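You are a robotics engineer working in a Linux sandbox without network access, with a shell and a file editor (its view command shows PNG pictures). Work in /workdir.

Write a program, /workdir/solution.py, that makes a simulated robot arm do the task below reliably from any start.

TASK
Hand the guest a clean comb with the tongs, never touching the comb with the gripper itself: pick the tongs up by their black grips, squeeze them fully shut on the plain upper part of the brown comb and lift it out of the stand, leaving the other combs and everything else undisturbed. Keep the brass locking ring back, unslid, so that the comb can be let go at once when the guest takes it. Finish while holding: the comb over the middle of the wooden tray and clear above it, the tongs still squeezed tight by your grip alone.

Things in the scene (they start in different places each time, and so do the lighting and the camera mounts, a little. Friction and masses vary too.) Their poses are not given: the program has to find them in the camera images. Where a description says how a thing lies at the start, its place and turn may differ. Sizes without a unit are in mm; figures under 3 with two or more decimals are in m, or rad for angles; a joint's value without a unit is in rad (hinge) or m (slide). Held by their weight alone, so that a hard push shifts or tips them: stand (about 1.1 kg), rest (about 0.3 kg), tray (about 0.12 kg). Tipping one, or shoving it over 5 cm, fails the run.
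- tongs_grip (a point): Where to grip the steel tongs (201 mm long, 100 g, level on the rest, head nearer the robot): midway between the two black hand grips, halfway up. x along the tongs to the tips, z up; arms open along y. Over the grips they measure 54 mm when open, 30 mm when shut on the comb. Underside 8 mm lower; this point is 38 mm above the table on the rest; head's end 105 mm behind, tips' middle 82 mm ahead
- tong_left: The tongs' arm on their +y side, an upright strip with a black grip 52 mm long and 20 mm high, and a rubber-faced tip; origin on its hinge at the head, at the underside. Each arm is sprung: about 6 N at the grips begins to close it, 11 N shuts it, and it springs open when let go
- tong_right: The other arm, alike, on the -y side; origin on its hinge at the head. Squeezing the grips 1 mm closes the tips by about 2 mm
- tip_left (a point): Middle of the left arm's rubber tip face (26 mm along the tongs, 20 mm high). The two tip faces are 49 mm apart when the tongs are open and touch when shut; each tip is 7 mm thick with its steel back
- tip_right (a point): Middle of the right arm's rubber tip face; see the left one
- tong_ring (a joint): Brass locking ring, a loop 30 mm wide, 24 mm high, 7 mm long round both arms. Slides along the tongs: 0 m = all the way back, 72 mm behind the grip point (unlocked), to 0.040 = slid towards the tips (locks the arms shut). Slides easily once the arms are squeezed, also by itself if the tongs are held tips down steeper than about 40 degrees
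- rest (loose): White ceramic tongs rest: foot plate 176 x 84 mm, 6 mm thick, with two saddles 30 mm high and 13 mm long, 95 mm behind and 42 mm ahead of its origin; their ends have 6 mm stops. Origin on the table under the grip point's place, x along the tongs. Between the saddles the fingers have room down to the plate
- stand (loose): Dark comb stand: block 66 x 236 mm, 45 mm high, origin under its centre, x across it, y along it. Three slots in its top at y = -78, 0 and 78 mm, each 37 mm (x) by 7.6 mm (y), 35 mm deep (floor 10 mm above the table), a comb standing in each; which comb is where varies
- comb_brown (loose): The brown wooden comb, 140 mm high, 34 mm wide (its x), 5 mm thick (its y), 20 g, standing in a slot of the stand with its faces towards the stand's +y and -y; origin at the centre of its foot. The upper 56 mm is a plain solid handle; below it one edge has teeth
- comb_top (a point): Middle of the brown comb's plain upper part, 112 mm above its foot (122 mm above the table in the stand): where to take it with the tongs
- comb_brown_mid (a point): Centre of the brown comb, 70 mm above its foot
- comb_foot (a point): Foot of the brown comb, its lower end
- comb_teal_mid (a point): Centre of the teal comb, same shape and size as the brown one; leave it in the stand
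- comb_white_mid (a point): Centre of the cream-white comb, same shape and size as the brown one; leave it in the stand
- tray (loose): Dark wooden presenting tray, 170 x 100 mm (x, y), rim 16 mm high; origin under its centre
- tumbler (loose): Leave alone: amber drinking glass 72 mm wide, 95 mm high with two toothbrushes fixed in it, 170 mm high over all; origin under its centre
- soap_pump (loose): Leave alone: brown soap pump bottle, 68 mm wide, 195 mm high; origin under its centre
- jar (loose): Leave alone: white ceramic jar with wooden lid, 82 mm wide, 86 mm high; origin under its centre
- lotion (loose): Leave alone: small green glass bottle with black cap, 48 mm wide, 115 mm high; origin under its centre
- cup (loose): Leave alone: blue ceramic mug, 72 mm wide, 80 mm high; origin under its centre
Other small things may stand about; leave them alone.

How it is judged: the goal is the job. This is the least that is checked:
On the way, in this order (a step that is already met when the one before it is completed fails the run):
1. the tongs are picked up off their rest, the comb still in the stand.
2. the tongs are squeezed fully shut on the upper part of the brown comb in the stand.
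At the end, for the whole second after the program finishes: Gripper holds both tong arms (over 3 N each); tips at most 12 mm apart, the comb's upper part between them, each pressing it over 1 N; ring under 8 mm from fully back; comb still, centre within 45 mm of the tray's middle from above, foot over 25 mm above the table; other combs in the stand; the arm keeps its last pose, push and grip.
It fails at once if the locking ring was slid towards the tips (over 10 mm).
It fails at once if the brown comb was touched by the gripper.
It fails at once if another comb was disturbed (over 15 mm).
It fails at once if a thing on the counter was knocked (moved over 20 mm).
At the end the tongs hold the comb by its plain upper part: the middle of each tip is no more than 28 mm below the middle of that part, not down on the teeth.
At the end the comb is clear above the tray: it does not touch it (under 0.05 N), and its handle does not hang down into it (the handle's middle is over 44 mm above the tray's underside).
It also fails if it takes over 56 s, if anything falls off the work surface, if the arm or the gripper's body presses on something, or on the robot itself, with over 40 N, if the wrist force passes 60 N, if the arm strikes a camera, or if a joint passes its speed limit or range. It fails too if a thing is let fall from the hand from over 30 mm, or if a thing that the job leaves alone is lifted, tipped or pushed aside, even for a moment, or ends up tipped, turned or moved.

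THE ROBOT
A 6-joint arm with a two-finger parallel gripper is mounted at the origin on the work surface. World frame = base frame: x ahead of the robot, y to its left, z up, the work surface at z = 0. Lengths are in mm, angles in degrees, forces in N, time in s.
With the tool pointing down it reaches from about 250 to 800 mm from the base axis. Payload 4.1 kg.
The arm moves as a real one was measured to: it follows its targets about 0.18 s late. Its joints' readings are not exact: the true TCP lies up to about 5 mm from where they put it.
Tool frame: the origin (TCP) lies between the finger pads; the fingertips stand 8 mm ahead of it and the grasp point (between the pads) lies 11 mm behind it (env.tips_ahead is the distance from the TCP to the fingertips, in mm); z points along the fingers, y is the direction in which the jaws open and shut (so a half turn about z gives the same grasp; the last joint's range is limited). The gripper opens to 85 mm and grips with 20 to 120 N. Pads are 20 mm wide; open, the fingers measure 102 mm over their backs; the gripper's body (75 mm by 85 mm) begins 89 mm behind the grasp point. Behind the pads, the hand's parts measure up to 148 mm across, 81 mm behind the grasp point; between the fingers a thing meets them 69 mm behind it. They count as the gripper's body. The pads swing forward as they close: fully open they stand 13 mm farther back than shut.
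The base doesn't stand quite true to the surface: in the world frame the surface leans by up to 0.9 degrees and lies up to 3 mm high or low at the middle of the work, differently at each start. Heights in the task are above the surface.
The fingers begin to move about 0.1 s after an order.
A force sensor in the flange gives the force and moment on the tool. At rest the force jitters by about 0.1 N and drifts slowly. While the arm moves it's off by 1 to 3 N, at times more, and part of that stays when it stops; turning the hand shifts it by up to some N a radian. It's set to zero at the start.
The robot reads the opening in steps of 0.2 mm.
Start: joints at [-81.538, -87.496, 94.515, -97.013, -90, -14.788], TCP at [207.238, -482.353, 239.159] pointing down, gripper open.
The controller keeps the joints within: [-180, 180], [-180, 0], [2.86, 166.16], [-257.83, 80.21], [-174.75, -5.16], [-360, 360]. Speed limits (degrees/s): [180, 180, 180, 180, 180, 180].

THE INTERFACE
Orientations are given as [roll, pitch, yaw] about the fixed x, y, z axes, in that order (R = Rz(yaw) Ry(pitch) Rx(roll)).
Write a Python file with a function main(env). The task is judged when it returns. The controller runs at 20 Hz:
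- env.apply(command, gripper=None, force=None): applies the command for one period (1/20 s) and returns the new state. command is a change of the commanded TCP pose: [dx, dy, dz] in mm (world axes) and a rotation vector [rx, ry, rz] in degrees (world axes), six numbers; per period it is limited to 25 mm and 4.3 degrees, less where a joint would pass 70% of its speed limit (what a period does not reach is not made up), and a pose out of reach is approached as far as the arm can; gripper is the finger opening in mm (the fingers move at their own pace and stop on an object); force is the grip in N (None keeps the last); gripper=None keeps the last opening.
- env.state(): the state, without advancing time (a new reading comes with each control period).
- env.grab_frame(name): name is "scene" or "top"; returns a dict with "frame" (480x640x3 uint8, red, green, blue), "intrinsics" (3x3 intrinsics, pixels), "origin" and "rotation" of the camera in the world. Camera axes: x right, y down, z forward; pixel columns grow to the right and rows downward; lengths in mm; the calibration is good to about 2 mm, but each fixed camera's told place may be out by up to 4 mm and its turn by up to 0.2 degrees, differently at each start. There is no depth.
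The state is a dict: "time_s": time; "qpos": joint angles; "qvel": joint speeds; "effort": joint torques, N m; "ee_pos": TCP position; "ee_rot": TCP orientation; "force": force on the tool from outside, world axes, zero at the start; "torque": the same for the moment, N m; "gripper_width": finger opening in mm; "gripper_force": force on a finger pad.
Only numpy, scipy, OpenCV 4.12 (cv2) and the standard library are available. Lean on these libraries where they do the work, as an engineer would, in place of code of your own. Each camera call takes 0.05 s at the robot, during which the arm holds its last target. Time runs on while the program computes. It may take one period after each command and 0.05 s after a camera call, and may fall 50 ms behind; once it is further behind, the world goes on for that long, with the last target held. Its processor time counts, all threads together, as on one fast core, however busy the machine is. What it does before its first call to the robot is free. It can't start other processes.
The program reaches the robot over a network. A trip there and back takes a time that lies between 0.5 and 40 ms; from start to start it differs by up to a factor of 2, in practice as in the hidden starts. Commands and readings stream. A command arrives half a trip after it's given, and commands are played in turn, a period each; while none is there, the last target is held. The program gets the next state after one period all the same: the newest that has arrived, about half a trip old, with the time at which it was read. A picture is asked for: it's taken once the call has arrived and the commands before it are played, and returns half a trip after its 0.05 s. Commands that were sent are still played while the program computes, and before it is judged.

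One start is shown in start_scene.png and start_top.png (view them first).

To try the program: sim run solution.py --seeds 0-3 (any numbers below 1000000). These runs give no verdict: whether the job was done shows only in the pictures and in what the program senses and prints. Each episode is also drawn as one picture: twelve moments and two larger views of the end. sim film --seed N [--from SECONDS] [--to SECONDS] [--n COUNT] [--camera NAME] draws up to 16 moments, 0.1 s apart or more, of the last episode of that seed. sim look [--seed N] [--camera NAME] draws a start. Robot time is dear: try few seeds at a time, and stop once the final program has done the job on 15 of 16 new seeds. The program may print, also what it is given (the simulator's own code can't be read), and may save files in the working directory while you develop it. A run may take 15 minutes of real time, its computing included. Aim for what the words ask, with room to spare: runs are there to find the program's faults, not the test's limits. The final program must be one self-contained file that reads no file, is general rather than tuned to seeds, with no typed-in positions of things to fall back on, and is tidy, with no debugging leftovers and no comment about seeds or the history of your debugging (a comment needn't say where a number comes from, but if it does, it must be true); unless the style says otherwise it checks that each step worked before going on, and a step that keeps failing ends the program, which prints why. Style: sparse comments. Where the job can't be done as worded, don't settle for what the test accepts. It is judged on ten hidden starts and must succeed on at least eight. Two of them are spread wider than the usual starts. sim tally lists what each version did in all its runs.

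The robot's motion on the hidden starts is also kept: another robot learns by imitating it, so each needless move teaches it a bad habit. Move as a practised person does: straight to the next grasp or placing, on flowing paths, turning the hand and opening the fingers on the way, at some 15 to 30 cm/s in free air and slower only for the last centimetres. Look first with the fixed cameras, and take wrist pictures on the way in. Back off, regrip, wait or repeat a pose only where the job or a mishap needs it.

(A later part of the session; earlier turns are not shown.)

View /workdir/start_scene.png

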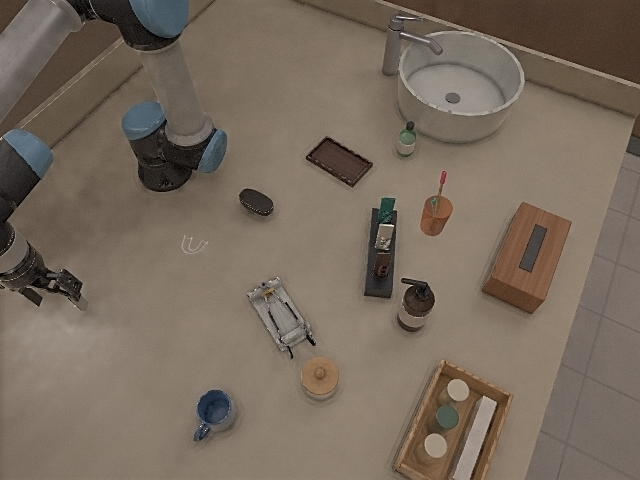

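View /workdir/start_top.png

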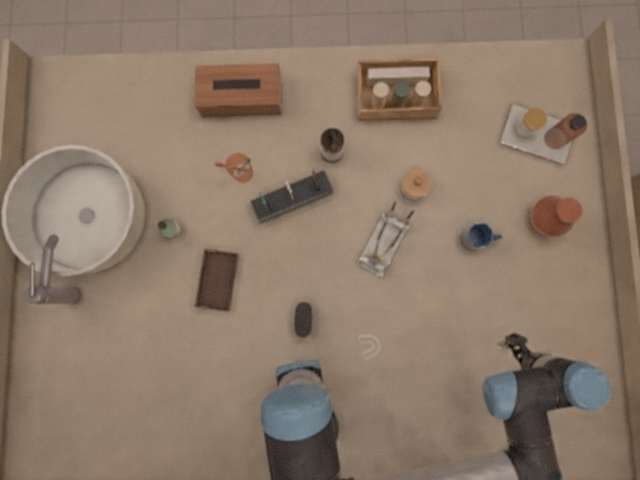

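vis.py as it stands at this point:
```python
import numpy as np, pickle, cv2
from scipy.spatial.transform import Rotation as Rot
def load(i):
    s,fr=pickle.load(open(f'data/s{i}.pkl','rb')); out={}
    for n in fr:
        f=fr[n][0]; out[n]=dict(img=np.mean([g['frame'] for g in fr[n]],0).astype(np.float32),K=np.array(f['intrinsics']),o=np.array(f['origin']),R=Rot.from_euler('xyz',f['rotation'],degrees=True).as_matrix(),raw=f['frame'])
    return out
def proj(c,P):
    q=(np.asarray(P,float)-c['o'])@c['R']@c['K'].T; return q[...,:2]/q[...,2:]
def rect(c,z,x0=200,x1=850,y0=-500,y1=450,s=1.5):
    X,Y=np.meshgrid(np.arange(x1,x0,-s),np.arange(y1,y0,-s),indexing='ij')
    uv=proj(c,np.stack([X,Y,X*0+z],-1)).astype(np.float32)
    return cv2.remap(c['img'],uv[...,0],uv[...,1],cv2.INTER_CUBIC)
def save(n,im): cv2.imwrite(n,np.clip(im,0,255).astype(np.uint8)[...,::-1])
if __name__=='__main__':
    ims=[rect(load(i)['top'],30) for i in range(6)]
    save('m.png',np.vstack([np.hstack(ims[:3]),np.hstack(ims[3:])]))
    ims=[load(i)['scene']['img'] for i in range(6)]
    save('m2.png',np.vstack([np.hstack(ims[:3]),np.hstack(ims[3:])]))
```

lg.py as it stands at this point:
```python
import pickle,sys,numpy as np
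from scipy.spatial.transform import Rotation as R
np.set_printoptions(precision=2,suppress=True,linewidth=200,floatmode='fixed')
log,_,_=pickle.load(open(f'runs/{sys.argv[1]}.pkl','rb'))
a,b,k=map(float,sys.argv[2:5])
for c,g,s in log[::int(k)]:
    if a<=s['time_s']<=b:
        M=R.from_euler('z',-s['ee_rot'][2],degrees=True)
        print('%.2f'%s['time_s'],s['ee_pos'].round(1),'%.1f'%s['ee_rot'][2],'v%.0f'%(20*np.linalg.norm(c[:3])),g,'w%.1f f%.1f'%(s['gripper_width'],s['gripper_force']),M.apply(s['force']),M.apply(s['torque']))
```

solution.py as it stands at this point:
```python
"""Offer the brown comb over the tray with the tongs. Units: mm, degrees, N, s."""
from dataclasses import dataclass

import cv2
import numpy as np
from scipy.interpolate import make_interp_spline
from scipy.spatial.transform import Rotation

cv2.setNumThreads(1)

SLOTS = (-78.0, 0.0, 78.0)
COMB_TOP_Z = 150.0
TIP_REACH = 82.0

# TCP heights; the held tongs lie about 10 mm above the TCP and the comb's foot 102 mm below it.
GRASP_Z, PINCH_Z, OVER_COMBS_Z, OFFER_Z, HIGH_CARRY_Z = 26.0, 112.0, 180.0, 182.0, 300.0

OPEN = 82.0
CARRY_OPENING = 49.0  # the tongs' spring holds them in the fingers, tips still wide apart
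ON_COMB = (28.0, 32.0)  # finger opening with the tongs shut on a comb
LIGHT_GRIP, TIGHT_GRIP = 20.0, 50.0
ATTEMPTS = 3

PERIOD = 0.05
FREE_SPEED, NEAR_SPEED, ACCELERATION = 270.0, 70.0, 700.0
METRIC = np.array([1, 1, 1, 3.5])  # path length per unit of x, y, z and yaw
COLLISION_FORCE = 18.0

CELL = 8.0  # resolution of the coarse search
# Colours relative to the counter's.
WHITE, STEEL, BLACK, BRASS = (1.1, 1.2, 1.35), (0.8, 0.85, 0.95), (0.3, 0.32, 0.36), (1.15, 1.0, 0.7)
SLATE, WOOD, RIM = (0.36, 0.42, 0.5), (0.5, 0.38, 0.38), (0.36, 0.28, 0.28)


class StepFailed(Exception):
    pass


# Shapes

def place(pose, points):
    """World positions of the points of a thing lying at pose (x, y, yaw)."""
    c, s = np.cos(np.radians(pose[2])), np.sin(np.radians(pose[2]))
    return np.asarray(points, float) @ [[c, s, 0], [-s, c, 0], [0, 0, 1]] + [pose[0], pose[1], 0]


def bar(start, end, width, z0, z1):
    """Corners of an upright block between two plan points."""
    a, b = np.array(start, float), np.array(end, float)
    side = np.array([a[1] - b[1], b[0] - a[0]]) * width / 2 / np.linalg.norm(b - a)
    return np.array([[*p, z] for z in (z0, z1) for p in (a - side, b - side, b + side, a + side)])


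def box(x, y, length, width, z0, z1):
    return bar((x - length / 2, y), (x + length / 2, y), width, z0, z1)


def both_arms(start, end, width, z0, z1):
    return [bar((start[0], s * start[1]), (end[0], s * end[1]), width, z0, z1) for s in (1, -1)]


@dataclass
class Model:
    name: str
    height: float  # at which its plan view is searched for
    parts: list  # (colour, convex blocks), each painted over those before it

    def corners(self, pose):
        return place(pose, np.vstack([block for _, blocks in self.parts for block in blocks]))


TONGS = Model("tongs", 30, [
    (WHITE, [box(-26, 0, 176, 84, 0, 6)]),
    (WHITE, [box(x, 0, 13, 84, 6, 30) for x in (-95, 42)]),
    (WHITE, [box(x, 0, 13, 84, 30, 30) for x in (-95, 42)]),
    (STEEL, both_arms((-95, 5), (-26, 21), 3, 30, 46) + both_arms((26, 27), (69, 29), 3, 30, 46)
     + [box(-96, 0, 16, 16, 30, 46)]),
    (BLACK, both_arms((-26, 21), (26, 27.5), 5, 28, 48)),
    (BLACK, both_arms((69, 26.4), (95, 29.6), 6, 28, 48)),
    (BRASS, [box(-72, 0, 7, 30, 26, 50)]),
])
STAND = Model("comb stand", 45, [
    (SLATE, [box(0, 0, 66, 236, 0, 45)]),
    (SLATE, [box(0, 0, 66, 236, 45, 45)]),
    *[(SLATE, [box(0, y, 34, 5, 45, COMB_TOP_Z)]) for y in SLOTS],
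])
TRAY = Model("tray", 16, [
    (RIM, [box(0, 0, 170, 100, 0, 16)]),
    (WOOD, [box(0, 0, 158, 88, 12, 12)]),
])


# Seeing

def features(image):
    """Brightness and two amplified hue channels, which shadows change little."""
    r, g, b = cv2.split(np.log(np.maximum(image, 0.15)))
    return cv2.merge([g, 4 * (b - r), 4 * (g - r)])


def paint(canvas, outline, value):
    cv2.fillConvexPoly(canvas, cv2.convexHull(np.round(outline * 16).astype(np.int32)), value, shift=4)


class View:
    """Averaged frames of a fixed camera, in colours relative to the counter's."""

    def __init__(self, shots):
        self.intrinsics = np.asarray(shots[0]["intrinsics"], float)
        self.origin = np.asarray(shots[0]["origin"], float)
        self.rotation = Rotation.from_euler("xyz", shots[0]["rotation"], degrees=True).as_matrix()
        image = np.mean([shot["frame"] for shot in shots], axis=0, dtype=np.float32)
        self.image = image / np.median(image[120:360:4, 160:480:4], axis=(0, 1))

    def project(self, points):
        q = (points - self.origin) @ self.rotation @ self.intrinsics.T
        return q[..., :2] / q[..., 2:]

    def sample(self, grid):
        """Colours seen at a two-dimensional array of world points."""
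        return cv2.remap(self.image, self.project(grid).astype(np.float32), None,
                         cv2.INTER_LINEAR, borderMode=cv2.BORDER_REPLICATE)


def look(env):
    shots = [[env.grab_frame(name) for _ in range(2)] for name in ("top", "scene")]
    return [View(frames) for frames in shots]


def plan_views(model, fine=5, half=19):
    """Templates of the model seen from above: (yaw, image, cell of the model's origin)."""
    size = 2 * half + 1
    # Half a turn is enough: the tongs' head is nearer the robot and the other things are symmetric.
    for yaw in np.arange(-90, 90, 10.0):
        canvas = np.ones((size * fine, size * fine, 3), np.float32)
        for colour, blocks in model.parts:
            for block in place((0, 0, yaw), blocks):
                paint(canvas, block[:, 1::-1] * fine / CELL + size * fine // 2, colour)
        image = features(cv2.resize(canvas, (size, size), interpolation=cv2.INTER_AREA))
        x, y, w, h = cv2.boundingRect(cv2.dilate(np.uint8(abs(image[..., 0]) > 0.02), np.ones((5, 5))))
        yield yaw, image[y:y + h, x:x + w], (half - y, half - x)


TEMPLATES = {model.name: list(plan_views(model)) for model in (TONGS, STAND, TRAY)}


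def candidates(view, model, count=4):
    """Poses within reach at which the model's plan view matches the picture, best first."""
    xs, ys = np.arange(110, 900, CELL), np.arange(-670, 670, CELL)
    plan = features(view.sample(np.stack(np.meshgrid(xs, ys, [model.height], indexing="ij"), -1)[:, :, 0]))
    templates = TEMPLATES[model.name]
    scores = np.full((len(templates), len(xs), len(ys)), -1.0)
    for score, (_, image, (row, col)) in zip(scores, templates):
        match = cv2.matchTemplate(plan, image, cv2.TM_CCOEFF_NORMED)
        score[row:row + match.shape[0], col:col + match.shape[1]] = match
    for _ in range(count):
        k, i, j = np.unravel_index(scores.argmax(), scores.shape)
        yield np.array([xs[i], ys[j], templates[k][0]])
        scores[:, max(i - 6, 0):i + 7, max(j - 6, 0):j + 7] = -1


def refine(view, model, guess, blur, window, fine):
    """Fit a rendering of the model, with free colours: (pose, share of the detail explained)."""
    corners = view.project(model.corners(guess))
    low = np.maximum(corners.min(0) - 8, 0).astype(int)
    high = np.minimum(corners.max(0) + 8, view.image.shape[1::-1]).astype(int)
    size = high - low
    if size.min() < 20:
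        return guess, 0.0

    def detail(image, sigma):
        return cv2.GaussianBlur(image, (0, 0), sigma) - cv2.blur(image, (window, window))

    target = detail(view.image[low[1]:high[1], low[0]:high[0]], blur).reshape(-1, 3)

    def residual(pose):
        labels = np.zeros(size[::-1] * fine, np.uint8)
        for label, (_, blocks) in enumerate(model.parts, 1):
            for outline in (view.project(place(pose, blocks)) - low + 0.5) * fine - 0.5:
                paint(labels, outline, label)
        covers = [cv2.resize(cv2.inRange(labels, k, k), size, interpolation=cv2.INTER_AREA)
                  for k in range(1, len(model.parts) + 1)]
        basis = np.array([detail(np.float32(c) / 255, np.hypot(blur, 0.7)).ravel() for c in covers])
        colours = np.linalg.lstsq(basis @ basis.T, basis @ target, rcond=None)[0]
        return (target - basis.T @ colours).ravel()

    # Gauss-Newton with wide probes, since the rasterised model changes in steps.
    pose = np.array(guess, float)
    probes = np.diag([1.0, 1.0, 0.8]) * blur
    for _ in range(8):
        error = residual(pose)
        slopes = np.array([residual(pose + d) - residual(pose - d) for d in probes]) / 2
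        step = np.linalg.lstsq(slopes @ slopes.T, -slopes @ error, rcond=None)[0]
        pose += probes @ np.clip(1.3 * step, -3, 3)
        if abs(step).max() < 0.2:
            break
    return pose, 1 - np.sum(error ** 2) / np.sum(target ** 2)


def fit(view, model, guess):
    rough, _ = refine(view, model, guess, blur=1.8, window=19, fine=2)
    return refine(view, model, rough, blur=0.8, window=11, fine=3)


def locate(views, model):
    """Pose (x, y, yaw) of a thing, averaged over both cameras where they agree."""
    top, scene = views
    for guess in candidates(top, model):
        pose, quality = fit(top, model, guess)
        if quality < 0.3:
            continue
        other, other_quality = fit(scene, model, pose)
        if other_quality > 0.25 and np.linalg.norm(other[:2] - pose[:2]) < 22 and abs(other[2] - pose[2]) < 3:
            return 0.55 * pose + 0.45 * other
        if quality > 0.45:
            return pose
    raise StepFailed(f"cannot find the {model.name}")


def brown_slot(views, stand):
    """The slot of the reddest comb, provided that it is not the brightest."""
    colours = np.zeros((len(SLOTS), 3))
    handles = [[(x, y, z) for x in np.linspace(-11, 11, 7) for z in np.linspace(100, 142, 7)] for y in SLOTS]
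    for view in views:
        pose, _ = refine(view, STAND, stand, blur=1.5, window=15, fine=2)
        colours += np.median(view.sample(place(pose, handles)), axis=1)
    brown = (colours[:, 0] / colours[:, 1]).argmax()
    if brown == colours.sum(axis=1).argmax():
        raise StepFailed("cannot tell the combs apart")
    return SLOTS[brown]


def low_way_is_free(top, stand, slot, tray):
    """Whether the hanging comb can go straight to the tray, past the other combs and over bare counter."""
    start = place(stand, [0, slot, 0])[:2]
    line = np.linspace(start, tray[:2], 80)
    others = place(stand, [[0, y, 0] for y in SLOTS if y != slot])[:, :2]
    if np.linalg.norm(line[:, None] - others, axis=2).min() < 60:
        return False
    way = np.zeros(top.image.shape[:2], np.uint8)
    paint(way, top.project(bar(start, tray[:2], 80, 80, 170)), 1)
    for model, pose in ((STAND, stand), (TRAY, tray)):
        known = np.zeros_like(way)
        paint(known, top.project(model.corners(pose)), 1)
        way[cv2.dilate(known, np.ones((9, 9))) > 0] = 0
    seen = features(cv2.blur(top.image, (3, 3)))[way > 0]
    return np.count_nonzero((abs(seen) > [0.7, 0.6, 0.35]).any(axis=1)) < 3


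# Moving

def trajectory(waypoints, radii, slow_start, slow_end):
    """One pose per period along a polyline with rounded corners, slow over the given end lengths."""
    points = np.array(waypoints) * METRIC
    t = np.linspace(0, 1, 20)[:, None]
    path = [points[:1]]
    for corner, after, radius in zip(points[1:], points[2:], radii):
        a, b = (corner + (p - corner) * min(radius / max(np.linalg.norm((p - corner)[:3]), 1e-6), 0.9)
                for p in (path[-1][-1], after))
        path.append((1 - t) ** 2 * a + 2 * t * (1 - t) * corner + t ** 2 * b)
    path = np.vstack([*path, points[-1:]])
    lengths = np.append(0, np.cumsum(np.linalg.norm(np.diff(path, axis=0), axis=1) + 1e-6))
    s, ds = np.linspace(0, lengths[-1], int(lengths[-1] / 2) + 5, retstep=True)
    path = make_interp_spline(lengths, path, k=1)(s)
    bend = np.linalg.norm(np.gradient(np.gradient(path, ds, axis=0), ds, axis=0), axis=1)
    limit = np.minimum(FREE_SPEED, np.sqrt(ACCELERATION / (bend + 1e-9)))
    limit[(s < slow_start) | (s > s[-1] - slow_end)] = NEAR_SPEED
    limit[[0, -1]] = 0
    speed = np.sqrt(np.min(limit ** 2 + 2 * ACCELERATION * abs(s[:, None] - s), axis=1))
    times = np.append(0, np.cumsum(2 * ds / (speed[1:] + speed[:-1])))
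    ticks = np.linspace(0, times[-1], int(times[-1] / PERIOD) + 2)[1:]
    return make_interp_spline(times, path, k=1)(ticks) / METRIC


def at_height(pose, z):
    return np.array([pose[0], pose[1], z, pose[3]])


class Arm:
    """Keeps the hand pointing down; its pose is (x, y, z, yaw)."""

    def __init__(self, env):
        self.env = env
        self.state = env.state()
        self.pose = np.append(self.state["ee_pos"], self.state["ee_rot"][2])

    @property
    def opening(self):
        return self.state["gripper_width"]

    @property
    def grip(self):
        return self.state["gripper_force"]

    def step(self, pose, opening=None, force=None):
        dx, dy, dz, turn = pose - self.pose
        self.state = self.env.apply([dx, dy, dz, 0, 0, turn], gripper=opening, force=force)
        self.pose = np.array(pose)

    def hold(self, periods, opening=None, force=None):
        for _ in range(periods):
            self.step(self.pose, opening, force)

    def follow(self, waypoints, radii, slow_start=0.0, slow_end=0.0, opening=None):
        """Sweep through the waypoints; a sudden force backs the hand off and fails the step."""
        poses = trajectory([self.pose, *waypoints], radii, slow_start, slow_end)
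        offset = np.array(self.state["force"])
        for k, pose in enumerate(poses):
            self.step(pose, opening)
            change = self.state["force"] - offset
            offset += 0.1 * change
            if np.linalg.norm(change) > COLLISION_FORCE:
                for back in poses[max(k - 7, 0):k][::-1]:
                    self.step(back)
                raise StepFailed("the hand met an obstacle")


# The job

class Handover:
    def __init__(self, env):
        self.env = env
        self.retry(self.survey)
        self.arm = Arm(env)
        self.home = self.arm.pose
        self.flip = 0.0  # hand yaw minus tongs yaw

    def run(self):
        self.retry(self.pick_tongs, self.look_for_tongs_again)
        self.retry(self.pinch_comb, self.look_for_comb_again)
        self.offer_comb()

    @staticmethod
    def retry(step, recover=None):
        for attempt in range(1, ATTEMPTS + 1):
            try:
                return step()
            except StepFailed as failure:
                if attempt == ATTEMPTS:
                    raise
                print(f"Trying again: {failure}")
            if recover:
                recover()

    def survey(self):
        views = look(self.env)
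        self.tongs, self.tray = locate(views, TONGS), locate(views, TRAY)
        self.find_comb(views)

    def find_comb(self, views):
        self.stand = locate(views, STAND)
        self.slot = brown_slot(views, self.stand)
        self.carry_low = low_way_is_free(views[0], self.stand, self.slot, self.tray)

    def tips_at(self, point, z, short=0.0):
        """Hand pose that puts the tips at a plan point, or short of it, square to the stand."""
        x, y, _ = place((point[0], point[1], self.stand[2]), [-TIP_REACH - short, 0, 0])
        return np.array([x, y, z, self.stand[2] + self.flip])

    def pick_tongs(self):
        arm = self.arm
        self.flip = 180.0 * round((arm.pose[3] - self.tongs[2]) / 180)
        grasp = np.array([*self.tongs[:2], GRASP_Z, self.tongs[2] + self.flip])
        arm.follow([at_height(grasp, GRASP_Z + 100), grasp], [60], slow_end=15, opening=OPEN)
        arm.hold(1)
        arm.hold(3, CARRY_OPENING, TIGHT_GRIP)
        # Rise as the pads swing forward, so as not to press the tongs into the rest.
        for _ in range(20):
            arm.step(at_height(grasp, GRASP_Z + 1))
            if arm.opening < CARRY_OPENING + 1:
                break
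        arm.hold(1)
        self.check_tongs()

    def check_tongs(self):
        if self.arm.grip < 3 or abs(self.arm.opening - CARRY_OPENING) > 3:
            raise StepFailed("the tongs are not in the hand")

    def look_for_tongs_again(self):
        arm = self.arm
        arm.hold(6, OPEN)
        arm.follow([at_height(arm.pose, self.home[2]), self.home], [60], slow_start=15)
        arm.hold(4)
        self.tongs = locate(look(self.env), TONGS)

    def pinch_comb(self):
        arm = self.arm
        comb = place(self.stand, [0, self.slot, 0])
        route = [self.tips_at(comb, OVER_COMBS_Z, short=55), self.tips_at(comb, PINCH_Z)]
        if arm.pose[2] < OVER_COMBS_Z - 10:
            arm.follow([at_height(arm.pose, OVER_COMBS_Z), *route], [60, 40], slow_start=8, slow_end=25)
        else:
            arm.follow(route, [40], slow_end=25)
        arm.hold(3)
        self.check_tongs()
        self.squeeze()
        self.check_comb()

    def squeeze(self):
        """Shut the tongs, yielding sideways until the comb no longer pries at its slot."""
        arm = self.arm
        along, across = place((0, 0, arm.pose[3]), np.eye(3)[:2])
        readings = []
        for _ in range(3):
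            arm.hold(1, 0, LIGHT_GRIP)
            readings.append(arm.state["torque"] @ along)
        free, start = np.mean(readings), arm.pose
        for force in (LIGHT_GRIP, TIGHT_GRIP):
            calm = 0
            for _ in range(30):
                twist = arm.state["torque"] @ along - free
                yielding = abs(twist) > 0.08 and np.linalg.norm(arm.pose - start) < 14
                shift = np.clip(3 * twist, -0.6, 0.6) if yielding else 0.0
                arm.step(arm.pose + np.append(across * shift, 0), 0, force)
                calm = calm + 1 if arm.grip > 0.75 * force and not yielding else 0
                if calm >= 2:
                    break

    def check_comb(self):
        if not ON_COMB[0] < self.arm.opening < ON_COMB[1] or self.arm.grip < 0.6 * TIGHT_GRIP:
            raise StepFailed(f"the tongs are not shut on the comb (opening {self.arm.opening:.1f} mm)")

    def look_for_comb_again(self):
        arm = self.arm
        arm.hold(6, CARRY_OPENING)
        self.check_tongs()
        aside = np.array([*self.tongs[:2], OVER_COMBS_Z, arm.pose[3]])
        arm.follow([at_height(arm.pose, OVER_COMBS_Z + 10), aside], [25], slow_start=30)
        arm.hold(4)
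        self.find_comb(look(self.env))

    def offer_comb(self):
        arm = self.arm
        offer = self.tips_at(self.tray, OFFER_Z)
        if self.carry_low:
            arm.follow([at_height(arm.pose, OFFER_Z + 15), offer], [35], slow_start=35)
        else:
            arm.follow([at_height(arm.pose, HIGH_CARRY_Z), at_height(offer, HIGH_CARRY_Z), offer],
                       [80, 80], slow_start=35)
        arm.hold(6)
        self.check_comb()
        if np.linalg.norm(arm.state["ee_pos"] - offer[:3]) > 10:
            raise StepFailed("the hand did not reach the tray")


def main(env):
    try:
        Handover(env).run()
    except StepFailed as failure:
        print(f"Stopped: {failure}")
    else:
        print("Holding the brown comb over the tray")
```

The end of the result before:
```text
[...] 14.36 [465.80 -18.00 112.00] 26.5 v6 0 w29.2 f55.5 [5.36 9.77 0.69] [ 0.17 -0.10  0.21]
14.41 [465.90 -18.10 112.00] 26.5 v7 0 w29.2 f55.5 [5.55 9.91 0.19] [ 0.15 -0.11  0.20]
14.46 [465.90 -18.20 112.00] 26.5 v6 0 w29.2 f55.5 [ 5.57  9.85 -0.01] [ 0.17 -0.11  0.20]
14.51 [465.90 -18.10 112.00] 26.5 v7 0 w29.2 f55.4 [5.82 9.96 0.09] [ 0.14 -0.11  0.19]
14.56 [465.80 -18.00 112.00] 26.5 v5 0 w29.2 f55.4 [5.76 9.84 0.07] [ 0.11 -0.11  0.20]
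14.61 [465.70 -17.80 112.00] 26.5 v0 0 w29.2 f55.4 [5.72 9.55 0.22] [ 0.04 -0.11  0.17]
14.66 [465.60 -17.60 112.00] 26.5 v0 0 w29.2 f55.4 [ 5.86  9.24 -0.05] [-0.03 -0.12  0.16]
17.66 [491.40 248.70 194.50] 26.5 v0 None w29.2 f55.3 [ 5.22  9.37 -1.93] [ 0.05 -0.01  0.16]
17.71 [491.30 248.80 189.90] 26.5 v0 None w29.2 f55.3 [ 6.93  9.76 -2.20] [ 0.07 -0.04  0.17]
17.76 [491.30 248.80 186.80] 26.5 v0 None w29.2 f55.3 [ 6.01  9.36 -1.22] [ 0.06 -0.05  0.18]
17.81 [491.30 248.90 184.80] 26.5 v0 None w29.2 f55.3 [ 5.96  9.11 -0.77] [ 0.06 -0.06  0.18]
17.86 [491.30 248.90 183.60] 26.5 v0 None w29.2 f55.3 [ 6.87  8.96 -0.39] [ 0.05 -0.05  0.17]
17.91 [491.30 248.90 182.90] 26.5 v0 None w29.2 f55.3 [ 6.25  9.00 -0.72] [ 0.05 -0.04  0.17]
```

```bash
cd /workdir; sed -i 's/abs(twist) > 0.08/abs(twist) > 0.12/; s/np.clip(3 \* twist, -0.6, 0.6)/np.clip(3 * twist, -1.0, 1.0)/' solution.py
rm runs/*; cat solution.py devhook.py devtail.py > dev.py; sim run dev.py --seeds 2-7 | grep -v drawn
cat > ev.py <<'E'
import pickle,glob,os,sys
from solution import *
from vis import save
np.set_printoptions(precision=1,suppress=True)
ims=[]
for f in sorted(glob.glob('runs/*.pkl'),key=os.path.getmtime):
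    log,shots,end=pickle.load(open(f,'rb'))
    V=[View([s for n,s in shots[:4] if n==k]) for k in('top','scene')]; E=View([end['scene']])
    st=locate(V,STAND); tg=locate(V,TONGS); tr=locate(V,TRAY); slot=brown_slot(V,st)
    M=Model('s',45,STAND.parts[:2]+[p for p,y in zip(STAND.parts[2:],SLOTS) if y!=slot])
    a,_=fit(V[1],STAND,st); b,_=fit(E,M,a)
    r0,_=fit(V[1],TONGS,tg); r1,_=fit(E,Model('r',0,TONGS.parts[:3]),r0)
    print(f,'stand moved',b-a,'rest',r1-r0,'q',[round(fit(v,m,p)[1],2) for m,p in((TONGS,tg),(STAND,st),(TRAY,tr)) for v in V])
    s=log[-1][2]; P=s['ee_pos']; pose=(P[0],P[1],st[2])
    c=E.project(place(pose,[20,0,P[2]-40])).astype(int)-60; c=np.maximum(c,0)
    im=cv2.resize(E.image[c[1]:c[1]+120,c[0]:c[0]+120]*200,None,fx=5,fy=5,interpolation=cv2.INTER_CUBIC)
    for q in [[-72,0,P[2]+10],[82,0,P[2]+10],[65,0,P[2]+38],[99,0,P[2]+38],[65,0,P[2]-102],[99,0,P[2]-102]]:
        cv2.circle(im,((E.project(place(pose,q))-c+.5)*5).astype(int),3,(0,255,0),-1)
    ims.append(im)
while len(ims)%3: ims.append(ims[0]*0)
save('m.png',np.vstack([np.hstack(ims[i:i+3]) for i in range(0,len(ims),3)]))
E
python3 ev.py
```

View /workdir/m.png

```text
seed 2: ran (22.97 s, 1.71 s of it while the program computed)
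  peaks (forces smoothed over 0.04 s; joint_speed as a share of its limit): {'wrist_N': 6.84, 'joint_speed': 0.29}
  printed:
    [ 553.6 -304.8   12.4] [535.2 -81.1 -33.2] 0.0 [545.1 389.8  14.3] False
    squeeze at 7.84 took 0.75 shift 4.3 w 27.8 f 55.5
    Trying again: the tongs are not shut on the comb (opening 27.8 mm)
    squeeze at 14.27 took 0.70 shift 2.7 w 27.8 f 55.5
    Trying again: the tongs are not shut on the comb (opening 27.8 mm)
    squeeze at 20.77 took 0.70 shift 2.8 w 27.8 f 55.5
    Stopped: the tongs are not shut on the comb (opening 27.8 mm)
    /workdir/runs/2aa05c.pkl
seed 3: ran (19.57 s, 1.57 s of it while the program computed)
  peaks (forces smoothed over 0.04 s; joint_speed as a share of its limit): {'wrist_N': 6.96, 'joint_speed': 0.21}
  printed:
    [ 521.2 -342.    -7.2] [522.9 -88.3   4.8] -78.0 [529.  343.6  18.4] False
    squeeze at 6.78 took 0.45 shift 0.0 w 28.0 f 55.6
    Trying again: the tongs are not shut on the comb (opening 28.0 mm)
    squeeze at 12.00 took 0.45 shift 0.0 w 28.0 f 55.6
    Trying again: the tongs are not shut on the comb (opening 28.0 mm)
    squeeze at 17.62 took 0.45 shift 0.0 w 28.0 f 55.6
    Stopped: the tongs are not shut on the comb (opening 28.0 mm)
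    /workdir/runs/9d1d2b.pkl
seed 4: ran (11.42 s, 0.69 s of it while the program computed)
  peaks (forces smoothed over 0.04 s; joint_speed as a share of its limit): {'wrist_N': 7.92, 'joint_speed': 0.21}
  printed:
    [ 434.1 -283.1   -7.2] [542.   86.9   2.6] 78.0 [431.7 301.   23.2] True
    squeeze at 7.38 took 0.45 shift 0.0 w 29.6 f 55.6
    Holding the brown comb over the tray
    /workdir/runs/56f229.pkl
seed 5: ran (12.27 s, 0.6 s of it while the program computed)
  peaks (forces smoothed over 0.04 s; joint_speed as a share of its limit): {'wrist_N': 6.3, 'joint_speed': 0.22}
  printed:
    [ 510.6 -363.6   -3.9] [571.2  75.3 -19.8] 78.0 [488.1 358.5  -7.7] True
    squeeze at 7.83 took 0.65 shift 1.3 w 28.2 f 55.5
    Holding the brown comb over the tray
    /workdir/runs/2875c8.pkl
seed 6: ran (11.8 s, 0.51 s of it while the program computed)
  peaks (forces smoothed over 0.04 s; joint_speed as a share of its limit): {'wrist_N': 6.87, 'joint_speed': 0.19}
  printed:
    [ 568.7 -157.6  -26.5] [632.3  89.1  11. ] 78.0 [395.8 382.1  -5.5] True
    squeeze at 7.25 took 0.45 shift 0.0 w 28.8 f 55.6
    Holding the brown comb over the tray
    /workdir/runs/0c4d61.pkl
seed 7: ran (11.71 s, 0.82 s of it while the program computed)
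  peaks (forces smoothed over 0.04 s; joint_speed as a share of its limit): {'wrist_N': 7.47, 'joint_speed': 0.2}
  printed:
    [ 444.3 -336.6  -30.3] [646.6  76.1   1.7] 78.0 [431.2 240.4 -15.5] True
    squeeze at 7.46 took 0.45 shift 0.0 w 28.4 f 55.6
    Holding the brown comb over the tray
    /workdir/runs/21ad9e.pkl
6 run
runs/56f229.pkl stand moved [ 0.  -0.1  0. ] rest [-1.1 -1.3 -1. ] q [np.float32(0.64), np.float32(0.49), np.float32(0.75), np.float32(0.51), np.float32(0.78), np.float32(0.68)]
runs/2875c8.pkl stand moved [-0.3  1.1  0.3] rest [ 1.9 -0.4  0.2] q [np.float32(0.63), np.float32(0.4), np.float32(0.76), np.float32(0.66), np.float32(0.89), np.float32(0.8)]
runs/9d1d2b.pkl stand moved [-0.1 -0.2  0.1] rest [1.9 4.4 1.1] q [np.float32(0.64), np.float32(0.43), np.float32(0.77), np.float32(0.57), np.float32(0.81), np.float32(0.77)]
runs/2aa05c.pkl stand moved [0.1 0.2 0.2] rest [2.  2.  0.5] q [np.float32(0.62), np.float32(0.44), np.float32(0.76), np.float32(0.67), np.float32(0.78), np.float32(0.83)]
runs/21ad9e.pkl stand moved [ 0.1 -0.2 -0.1] rest [1.3 0.5 0.7] q [np.float32(0.59), np.float32(0.46), np.float32(0.74), np.float32(0.53), np.float32(0.87), np.float32(0.83)]
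runs/0c4d61.pkl stand moved [-0.1  0.3  0.2] rest [0.1 1.6 1.5] q [np.float32(0.65), np.float32(0.4), np.float32(0.73), np.float32(0.72), np.float32(0.86), np.float32(0.81)]
```

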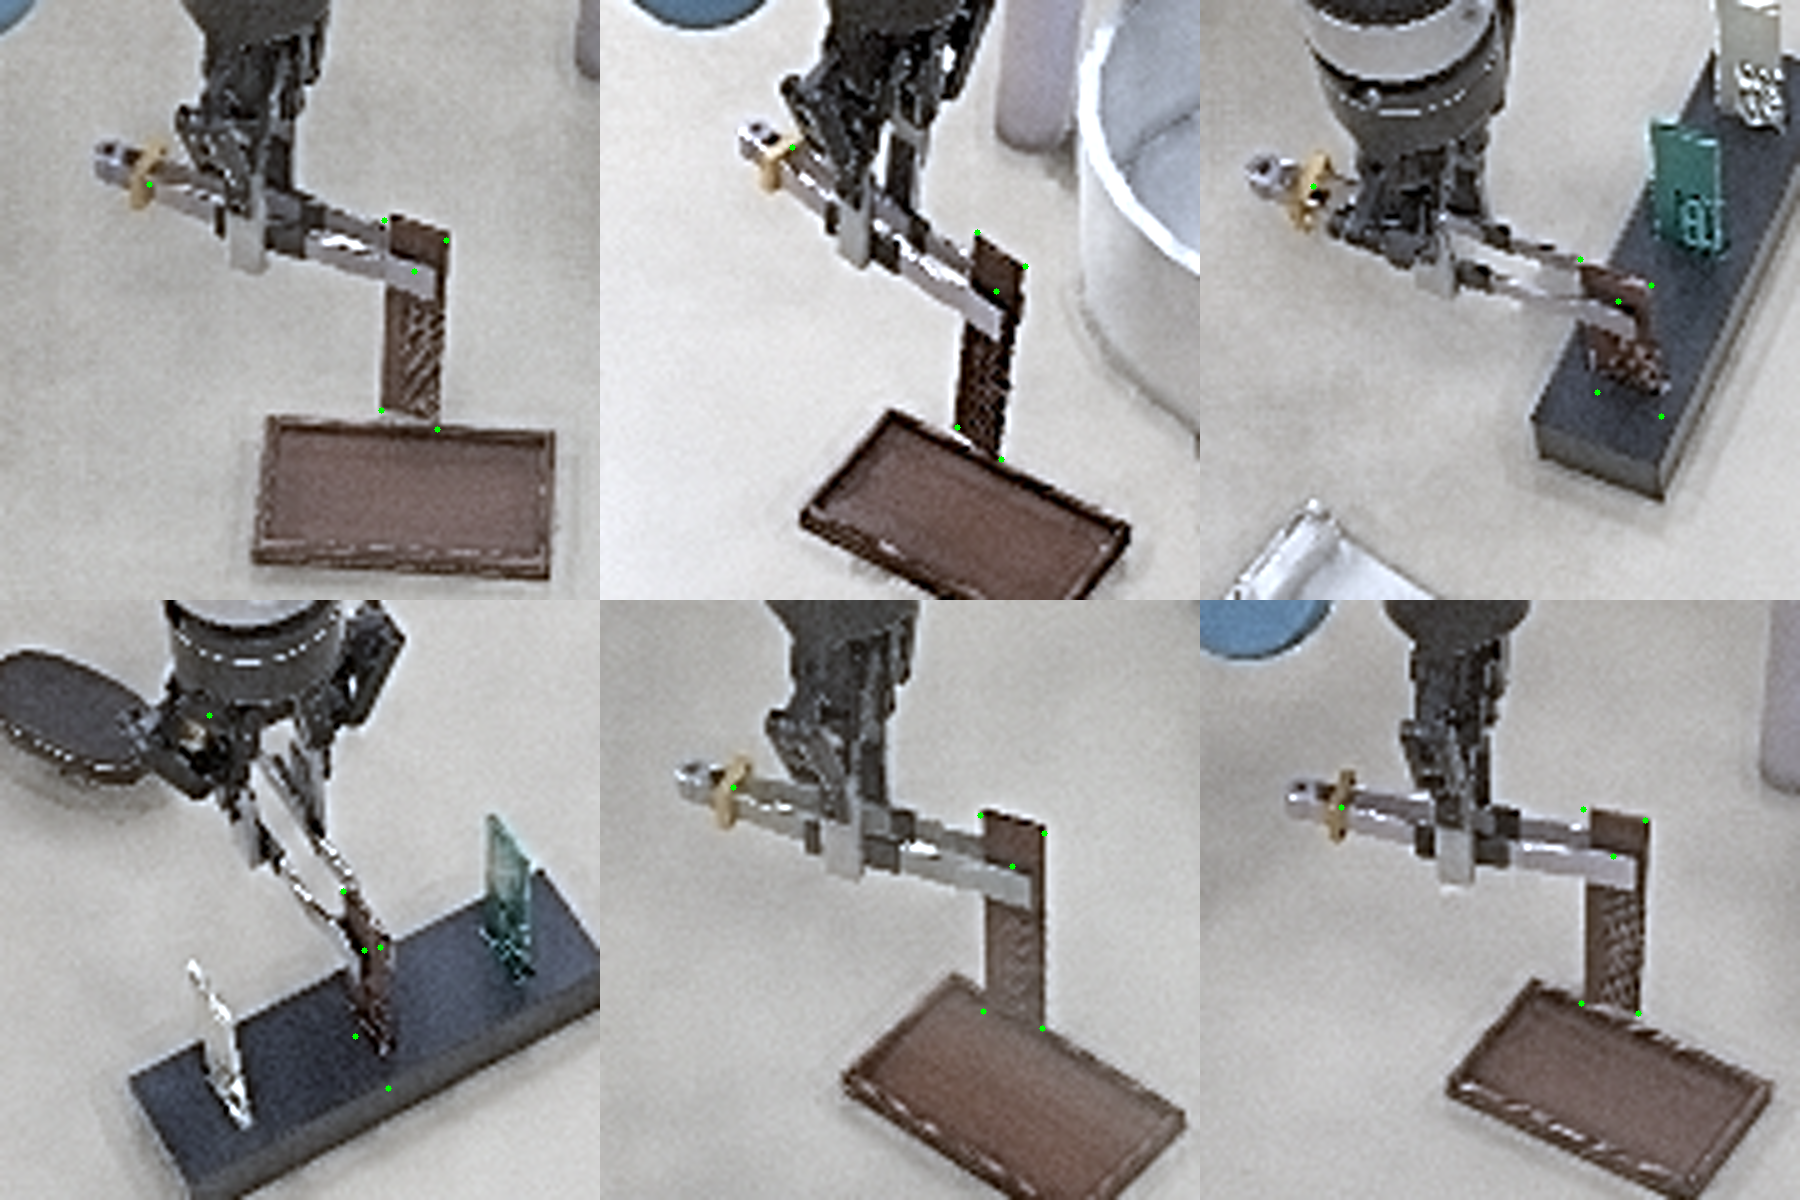

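```bash
cd /workdir; cat > t4.py <<'E'
import pickle,glob,os
for f in sorted(glob.glob('runs/*.pkl')):
    log,_,_=pickle.load(open(f,'rb')); w=[(round(s['gripper_width'],1),round(float(s['gripper_force']),1)) for c,g,s in log]
    i=next(k for k,x in enumerate(w) if x[0]<66); j=next(k for k,x in enumerate(w) if x[0]<47)
    print(f,w[0],w[20],w[i:i+4],'|',w[j-3:j+9])
E
python3 t4.py; python3 lg.py 9d1d2b 2.8 4.0 1
```

```text
runs/0c4d61.pkl (85.5, 0.0) (82.0, 0.0) [(59.9, 0.0), (52.4, 7.2), (49.2, 6.7), (49.1, 6.4)] | [(49.1, 6.1), (49.1, 6.1), (48.7, 5.9), (42.0, 8.6), (34.7, 10.9), (30.7, 22.8), (30.7, 22.8), (29.0, 48.6), (28.8, 55.6), (28.8, 55.6), (28.8, 55.6), (28.8, 55.5)]
runs/21ad9e.pkl (85.5, 0.0) (82.0, 0.0) [(59.9, 0.0), (52.4, 7.6), (49.2, 6.8), (49.1, 6.5)] | [(49.1, 6.2), (49.1, 6.2), (48.7, 5.9), (42.0, 8.8), (34.7, 11.1), (30.7, 22.6), (30.7, 22.6), (29.0, 45.6), (28.4, 55.6), (28.4, 55.6), (28.4, 55.6), (28.4, 55.6)]
runs/2875c8.pkl (85.5, 0.0) (82.0, 0.0) [(58.5, 0.0), (51.2, 6.4), (49.2, 6.5), (49.1, 6.3)] | [(49.1, 6.1), (49.1, 6.1), (47.7, 6.2), (40.8, 8.8), (33.3, 11.2), (30.5, 22.6), (30.5, 22.6), (28.2, 56.3), (28.2, 55.5), (28.2, 55.5), (28.2, 55.5), (28.2, 55.5)]
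runs/2aa05c.pkl (85.5, 0.0) (82.0, 0.0) [(59.9, 0.0), (52.4, 5.6), (49.2, 6.4), (49.1, 6.2)] | [(49.1, 5.9), (49.1, 5.9), (48.7, 5.6), (42.0, 7.6), (34.5, 10.1), (29.9, 22.9), (29.9, 22.9), (29.9, 22.9), (29.9, 22.9), (29.9, 22.8), (29.9, 22.8), (29.9, 22.8)]
runs/56f229.pkl (85.5, 0.0) (82.0, 0.0) [(59.9, 0.0), (52.4, 8.3), (49.2, 7.1), (49.1, 6.9)] | [(49.1, 6.4), (49.1, 6.4), (48.7, 6.1), (42.0, 8.9), (34.7, 11.6), (31.3, 23.9), (31.3, 23.9), (29.6, 50.9), (29.6, 55.6), (29.6, 55.6), (29.6, 55.6), (29.6, 55.5)]
runs/9d1d2b.pkl (85.5, 0.0) (82.0, 0.0) [(59.9, 0.0), (52.4, 6.7), (49.2, 6.7), (49.1, 6.4)] | [(49.1, 6.0), (49.1, 6.0), (48.7, 5.7), (42.0, 8.4), (34.5, 10.5), (30.1, 23.8), (30.1, 23.8), (28.4, 46.4), (28.0, 55.6), (28.0, 55.6), (28.0, 55.6), (28.6, 47.1)]
2.83 [ 456.40 -371.70  149.50] -19.5 v213 82.0 w82.0 f0.0 [-1.59  0.05  0.74] [-0.00 -0.00  0.00]
2.88 [ 466.00 -367.40  145.60] -17.7 v204 82.0 w82.0 f0.0 [-2.03 -1.13 -0.76] [ 0.01 -0.02 -0.00]
2.93 [ 475.30 -363.30  141.20] -16.0 v189 82.0 w82.0 f0.0 [-2.27 -0.51 -0.60] [ 0.02 -0.01 -0.00]
2.98 [ 483.90 -359.40  136.10] -14.3 v187 82.0 w82.0 f0.0 [-1.71 -0.24 -0.40] [ 0.03 -0.03 -0.01]
3.03 [ 491.80 -355.80  130.30] -12.9 v194 82.0 w82.0 f0.0 [-2.20 -0.85 -0.64] [ 0.05 -0.03 -0.00]
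3.08 [ 498.60 -352.70  123.90] -11.6 v197 82.0 w82.0 f0.0 [-4.14 -0.60 -0.94] [ 0.05 -0.03 -0.01]
3.13 [ 504.60 -350.00  116.70] -10.4 v219 82.0 w82.0 f0.0 [-2.67  0.09  0.09] [ 0.04 -0.05 -0.02]
3.18 [ 509.40 -347.80  108.80] -9.5 v222 82.0 w82.0 f0.0 [-2.56  0.41 -0.45] [ 0.05 -0.04 -0.00]
3.23 [ 513.40 -346.00  100.20] -8.8 v189 82.0 w82.0 f0.0 [-1.63 -0.83  0.22] [ 0.05 -0.04 -0.01]
3.28 [ 516.40 -344.70   90.80] -8.2 v155 82.0 w82.0 f0.0 [-0.35  0.20 -0.00] [ 0.04 -0.05 -0.01]
3.33 [ 518.40 -343.80   80.90] -7.8 v121 82.0 w82.0 f0.0 [-0.82 -1.26 -0.37] [ 0.03 -0.02 -0.01]
3.38 [ 519.60 -343.10   71.30] -7.6 v87 82.0 w82.0 f0.0 [-2.85 -0.94 -0.73] [ 0.02 -0.01 -0.01]
3.43 [ 520.30 -342.70   62.50] -7.4 v69 82.0 w82.0 f0.0 [-3.48  0.02  0.08] [ 0.03 -0.01 -0.01]
3.48 [ 520.70 -342.40   54.90] -7.4 v69 82.0 w82.0 f0.0 [-1.97  0.56 -0.18] [ 0.02  0.00 -0.01]
3.53 [ 520.90 -342.30   48.60] -7.3 v68 82.0 w82.0 f0.0 [-2.60  0.53 -0.63] [-0.01  0.01 -0.01]
3.58 [ 521.00 -342.20   43.40] -7.3 v43 82.0 w82.0 f0.0 [-3.19  0.18 -0.42] [-0.00  0.02 -0.00]
3.63 [ 521.10 -342.10   39.00] -7.3 v26 82.0 w82.0 f0.0 [-1.72 -0.48 -1.03] [ 0.01  0.01 -0.01]
3.68 [ 521.20 -342.10   35.10] -7.2 v0 None w82.0 f0.0 [-1.87 -0.11 -0.14] [-0.00  0.01 -0.01]
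3.73 [ 521.20 -342.00   31.90] -7.2 v0 49.0 w82.0 f0.0 [-2.02  0.10  0.14] [0.01 0.01 0.00]
3.78 [ 521.20 -342.00   29.70] -7.2 v0 49.0 w82.0 f0.0 [-1.86 -0.08  0.01] [ 0.01  0.02 -0.00]
3.83 [ 521.20 -342.00   28.10] -7.2 v0 49.0 w81.4 f0.0 [-1.96  0.45 -0.46] [-0.00  0.02 -0.01]
3.88 [ 521.20 -342.00   27.20] -7.2 v20 None w74.9 f0.0 [-2.24  0.27 -0.55] [-0.01  0.03 -0.01]
3.93 [ 521.20 -342.00   26.70] -7.2 v0 None w67.4 f0.0 [-2.02  0.41 -0.22] [-0.00  0.01  0.00]
3.98 [ 521.20 -342.00   26.60] -7.2 v0 None w59.9 f0.0 [-2.36  0.22 -0.42] [ 0.00  0.02 -0.01]
```

```bash
cd /workdir; python3 - <<'E'
s=open('solution.py').read()
def rep(a,b):
    global s
    assert s.count(a)==1,a
    s=s.replace(a,b)
rep("about 10 mm above the TCP and the comb's foot 102 mm below it","about 8 mm above the TCP and the comb's foot 105 mm below it")
rep("26.0, 112.0, 180.0, 182.0, 300.0","26.0, 115.0, 182.0, 184.0, 300.0")
rep("ON_COMB = (28.0, 32.0)  # finger opening with the tongs shut on a comb","ON_COMB = (26.8, 33.0)  # finger opening with the tongs tight on a comb; it varies along the grips")
rep("class StepFailed(Exception):\n    pass\n",'class StepFailed(Exception):\n    """A step did not work."""\n\n\nclass Missed(StepFailed):\n    """A step did not work, but is safe to try again."""\n')
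rep('raise StepFailed(f"cannot find','raise Missed(f"cannot find')
rep('raise StepFailed("cannot tell','raise Missed("cannot tell')
rep('raise StepFailed("the tongs are not in','raise Missed("the tongs are not in')
rep("except StepFailed as failure:\n                if","except Missed as failure:\n                if")
rep("""self.retry(self.pinch_comb, self.look_for_comb_again)
        self.offer_comb()
""","""self.retry(self.fetch_comb, self.look_for_comb_again)
""")
rep("        self.stand = locate(views, STAND)\n","        self.scene_before = views[1]\n        self.stand = locate(views, STAND)\n")
rep("    def pinch_comb(self):","    def fetch_comb(self):\n        self.pinch_comb()\n        self.offer_comb()\n\n    def pinch_comb(self):")
rep("""        self.squeeze()
        self.check_comb()
""","""        self.squeeze()
        if not ON_COMB[0] < arm.opening < ON_COMB[1] or arm.grip < 0.6 * TIGHT_GRIP:
            raise Missed(f"the tongs are not shut on the comb (opening {arm.opening:.1f} mm)")
""")
i=s.index("    def check_comb");j=s.index("    def look_for_comb_again"); s=s[:i]+s[j:]
rep("        offer = self.tips_at(self.tray, OFFER_Z)\n","        pinched = arm.opening\n        offer = self.tips_at(self.tray, OFFER_Z)\n")
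rep("""        self.check_comb()
""","""        scene = View([self.env.grab_frame("scene")])
        if still_in_slot(self.scene_before, scene, self.stand, self.slot):
            raise Missed("the comb is still in the stand")
        if arm.opening < pinched - 1.5 or arm.grip < 0.6 * TIGHT_GRIP:
            raise StepFailed("the comb has slipped out of the tongs")
""")
rep("def low_way_is_free",'''def still_in_slot(before, after, stand, slot):
    """Whether the place where the comb stood looks as it did."""
    pose, _ = refine(before, STAND, stand, blur=1.5, window=15, fine=2)
    face = place(pose, [[(x, slot, z) for x in np.linspace(-15, 15, 9)] for z in np.linspace(50, 146, 20)])
    change = cv2.blur(abs(after.sample(face) - before.sample(face)).max(axis=2), (3, 3))
    return np.percentile(change, 90) < 0.08


def low_way_is_free''')
rep("arm.hold(6)\n","arm.hold(5)\n")
open('solution.py','w').write(s)
E
cat > t5.py <<'E'
import pickle,glob,solution
from solution import *
P=np.percentile
def pp(a,q): r=P(a,q); print('%.3f'%r,end=' '); return r
np.percentile=pp
for f in sorted(glob.glob('runs/*.pkl')):
    log,shots,end=pickle.load(open(f,'rb'))
    V=[View([s for n,s in shots[:4] if n==k]) for k in('top','scene')]; E=View([end['scene']])
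    st=locate(V,STAND); print(f,brown_slot(V,st),end=' '); [still_in_slot(V[1],E,st,y) for y in SLOTS]; print()
E
python3 t5.py
```

```text
runs/0c4d61.pkl 78.0 0.200 0.091 0.717 
runs/21ad9e.pkl 78.0 0.023 0.024 0.556 
runs/2875c8.pkl 78.0 0.024 0.030 0.844 
runs/2aa05c.pkl 0.0 0.074 0.313 0.094 
runs/56f229.pkl 78.0 0.031 0.029 0.650 
runs/9d1d2b.pkl -78.0 0.328 0.028 0.057
```

```bash
cd /workdir; sed -i 's/np.percentile(change, 90) < 0.08/np.percentile(change, 90) < 0.1/' solution.py
cat > fault.py <<'E'

ON_COMB=(20,33)
_ta=Handover.tips_at; _n=[0]
def _t(self,p,z,short=0.0):
    _n[0]+=1
    return _ta(self,p,z,short+(45 if _n[0]<=2 else 0))
Handover.tips_at=_t
_pt=Handover.pick_tongs; _m=[0]
def _p(self):
    global GRASP_Z
    _m[0]+=1; GRASP_Z=80.0 if _m[0]==1 else 26.0
    _pt(self)
Handover.pick_tongs=_p
E
rm runs/*; cat solution.py devhook.py fault.py devtail.py > dev.py; sim run dev.py --seeds 8 | grep -v drawn
cat solution.py devhook.py devtail.py > dev.py; sim run dev.py --seeds 2-3 | grep -v drawn; python3 ev.py
```

View /workdir/m.png

```text
seed 8: ran (27.5 s, 0.98 s of it while the program computed)
  peaks (forces smoothed over 0.04 s; joint_speed as a share of its limit): {'wrist_N': 7.08, 'joint_speed': 0.2}
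  printed:
    [ 513.1 -256.2  -20.9] [609.6 -47.1   7.1] 0.0 [508.5 180.2 -14.6] False
    Trying again: the tongs are not in the hand
    squeeze at 13.34 took 0.45 shift 0.0 w 25.6 f 55.4
    Trying again: the comb is still in the stand
    squeeze at 22.07 took 0.75 shift 4.4 w 28.2 f 55.4
    Holding the brown comb over the tray
    /workdir/runs/be7db7.pkl
1 run
seed 2: ran (13.67 s, 0.59 s of it while the program computed)
  peaks (forces smoothed over 0.04 s; joint_speed as a share of its limit): {'wrist_N': 6.84, 'joint_speed': 0.29}
  printed:
    [ 553.6 -304.8   12.4] [535.2 -81.1 -33.2] 0.0 [545.1 389.8  14.3] False
    squeeze at 7.38 took 0.75 shift 4.2 w 27.8 f 55.5
    Holding the brown comb over the tray
    /workdir/runs/2aa05c.pkl
seed 3: ran (12.87 s, 0.85 s of it while the program computed)
  peaks (forces smoothed over 0.04 s; joint_speed as a share of its limit): {'wrist_N': 6.96, 'joint_speed': 0.2}
  printed:
    [ 521.2 -342.    -7.2] [522.9 -88.3   4.8] -78.0 [529.  343.6  18.4] False
    squeeze at 6.78 took 0.45 shift 0.0 w 28.0 f 55.6
    Holding the brown comb over the tray
    /workdir/runs/9d1d2b.pkl
2 run
runs/be7db7.pkl stand moved [0.  0.2 0.1] rest [0.3 0.1 0.9] q [np.float32(0.61), np.float32(0.45), np.float32(0.65), np.float32(0.48), np.float32(0.88), np.float32(0.58)]
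runs/9d1d2b.pkl stand moved [-0.3  0.2  0. ] rest [2.  3.6 0.7] q [np.float32(0.64), np.float32(0.43), np.float32(0.77), np.float32(0.57), np.float32(0.81), np.float32(0.77)]
runs/2aa05c.pkl stand moved [ 0.   0.2 -0. ] rest [1.9 2.2 0.6] q [np.float32(0.62), np.float32(0.44), np.float32(0.76), np.float32(0.67), np.float32(0.78), np.float32(0.83)]
```

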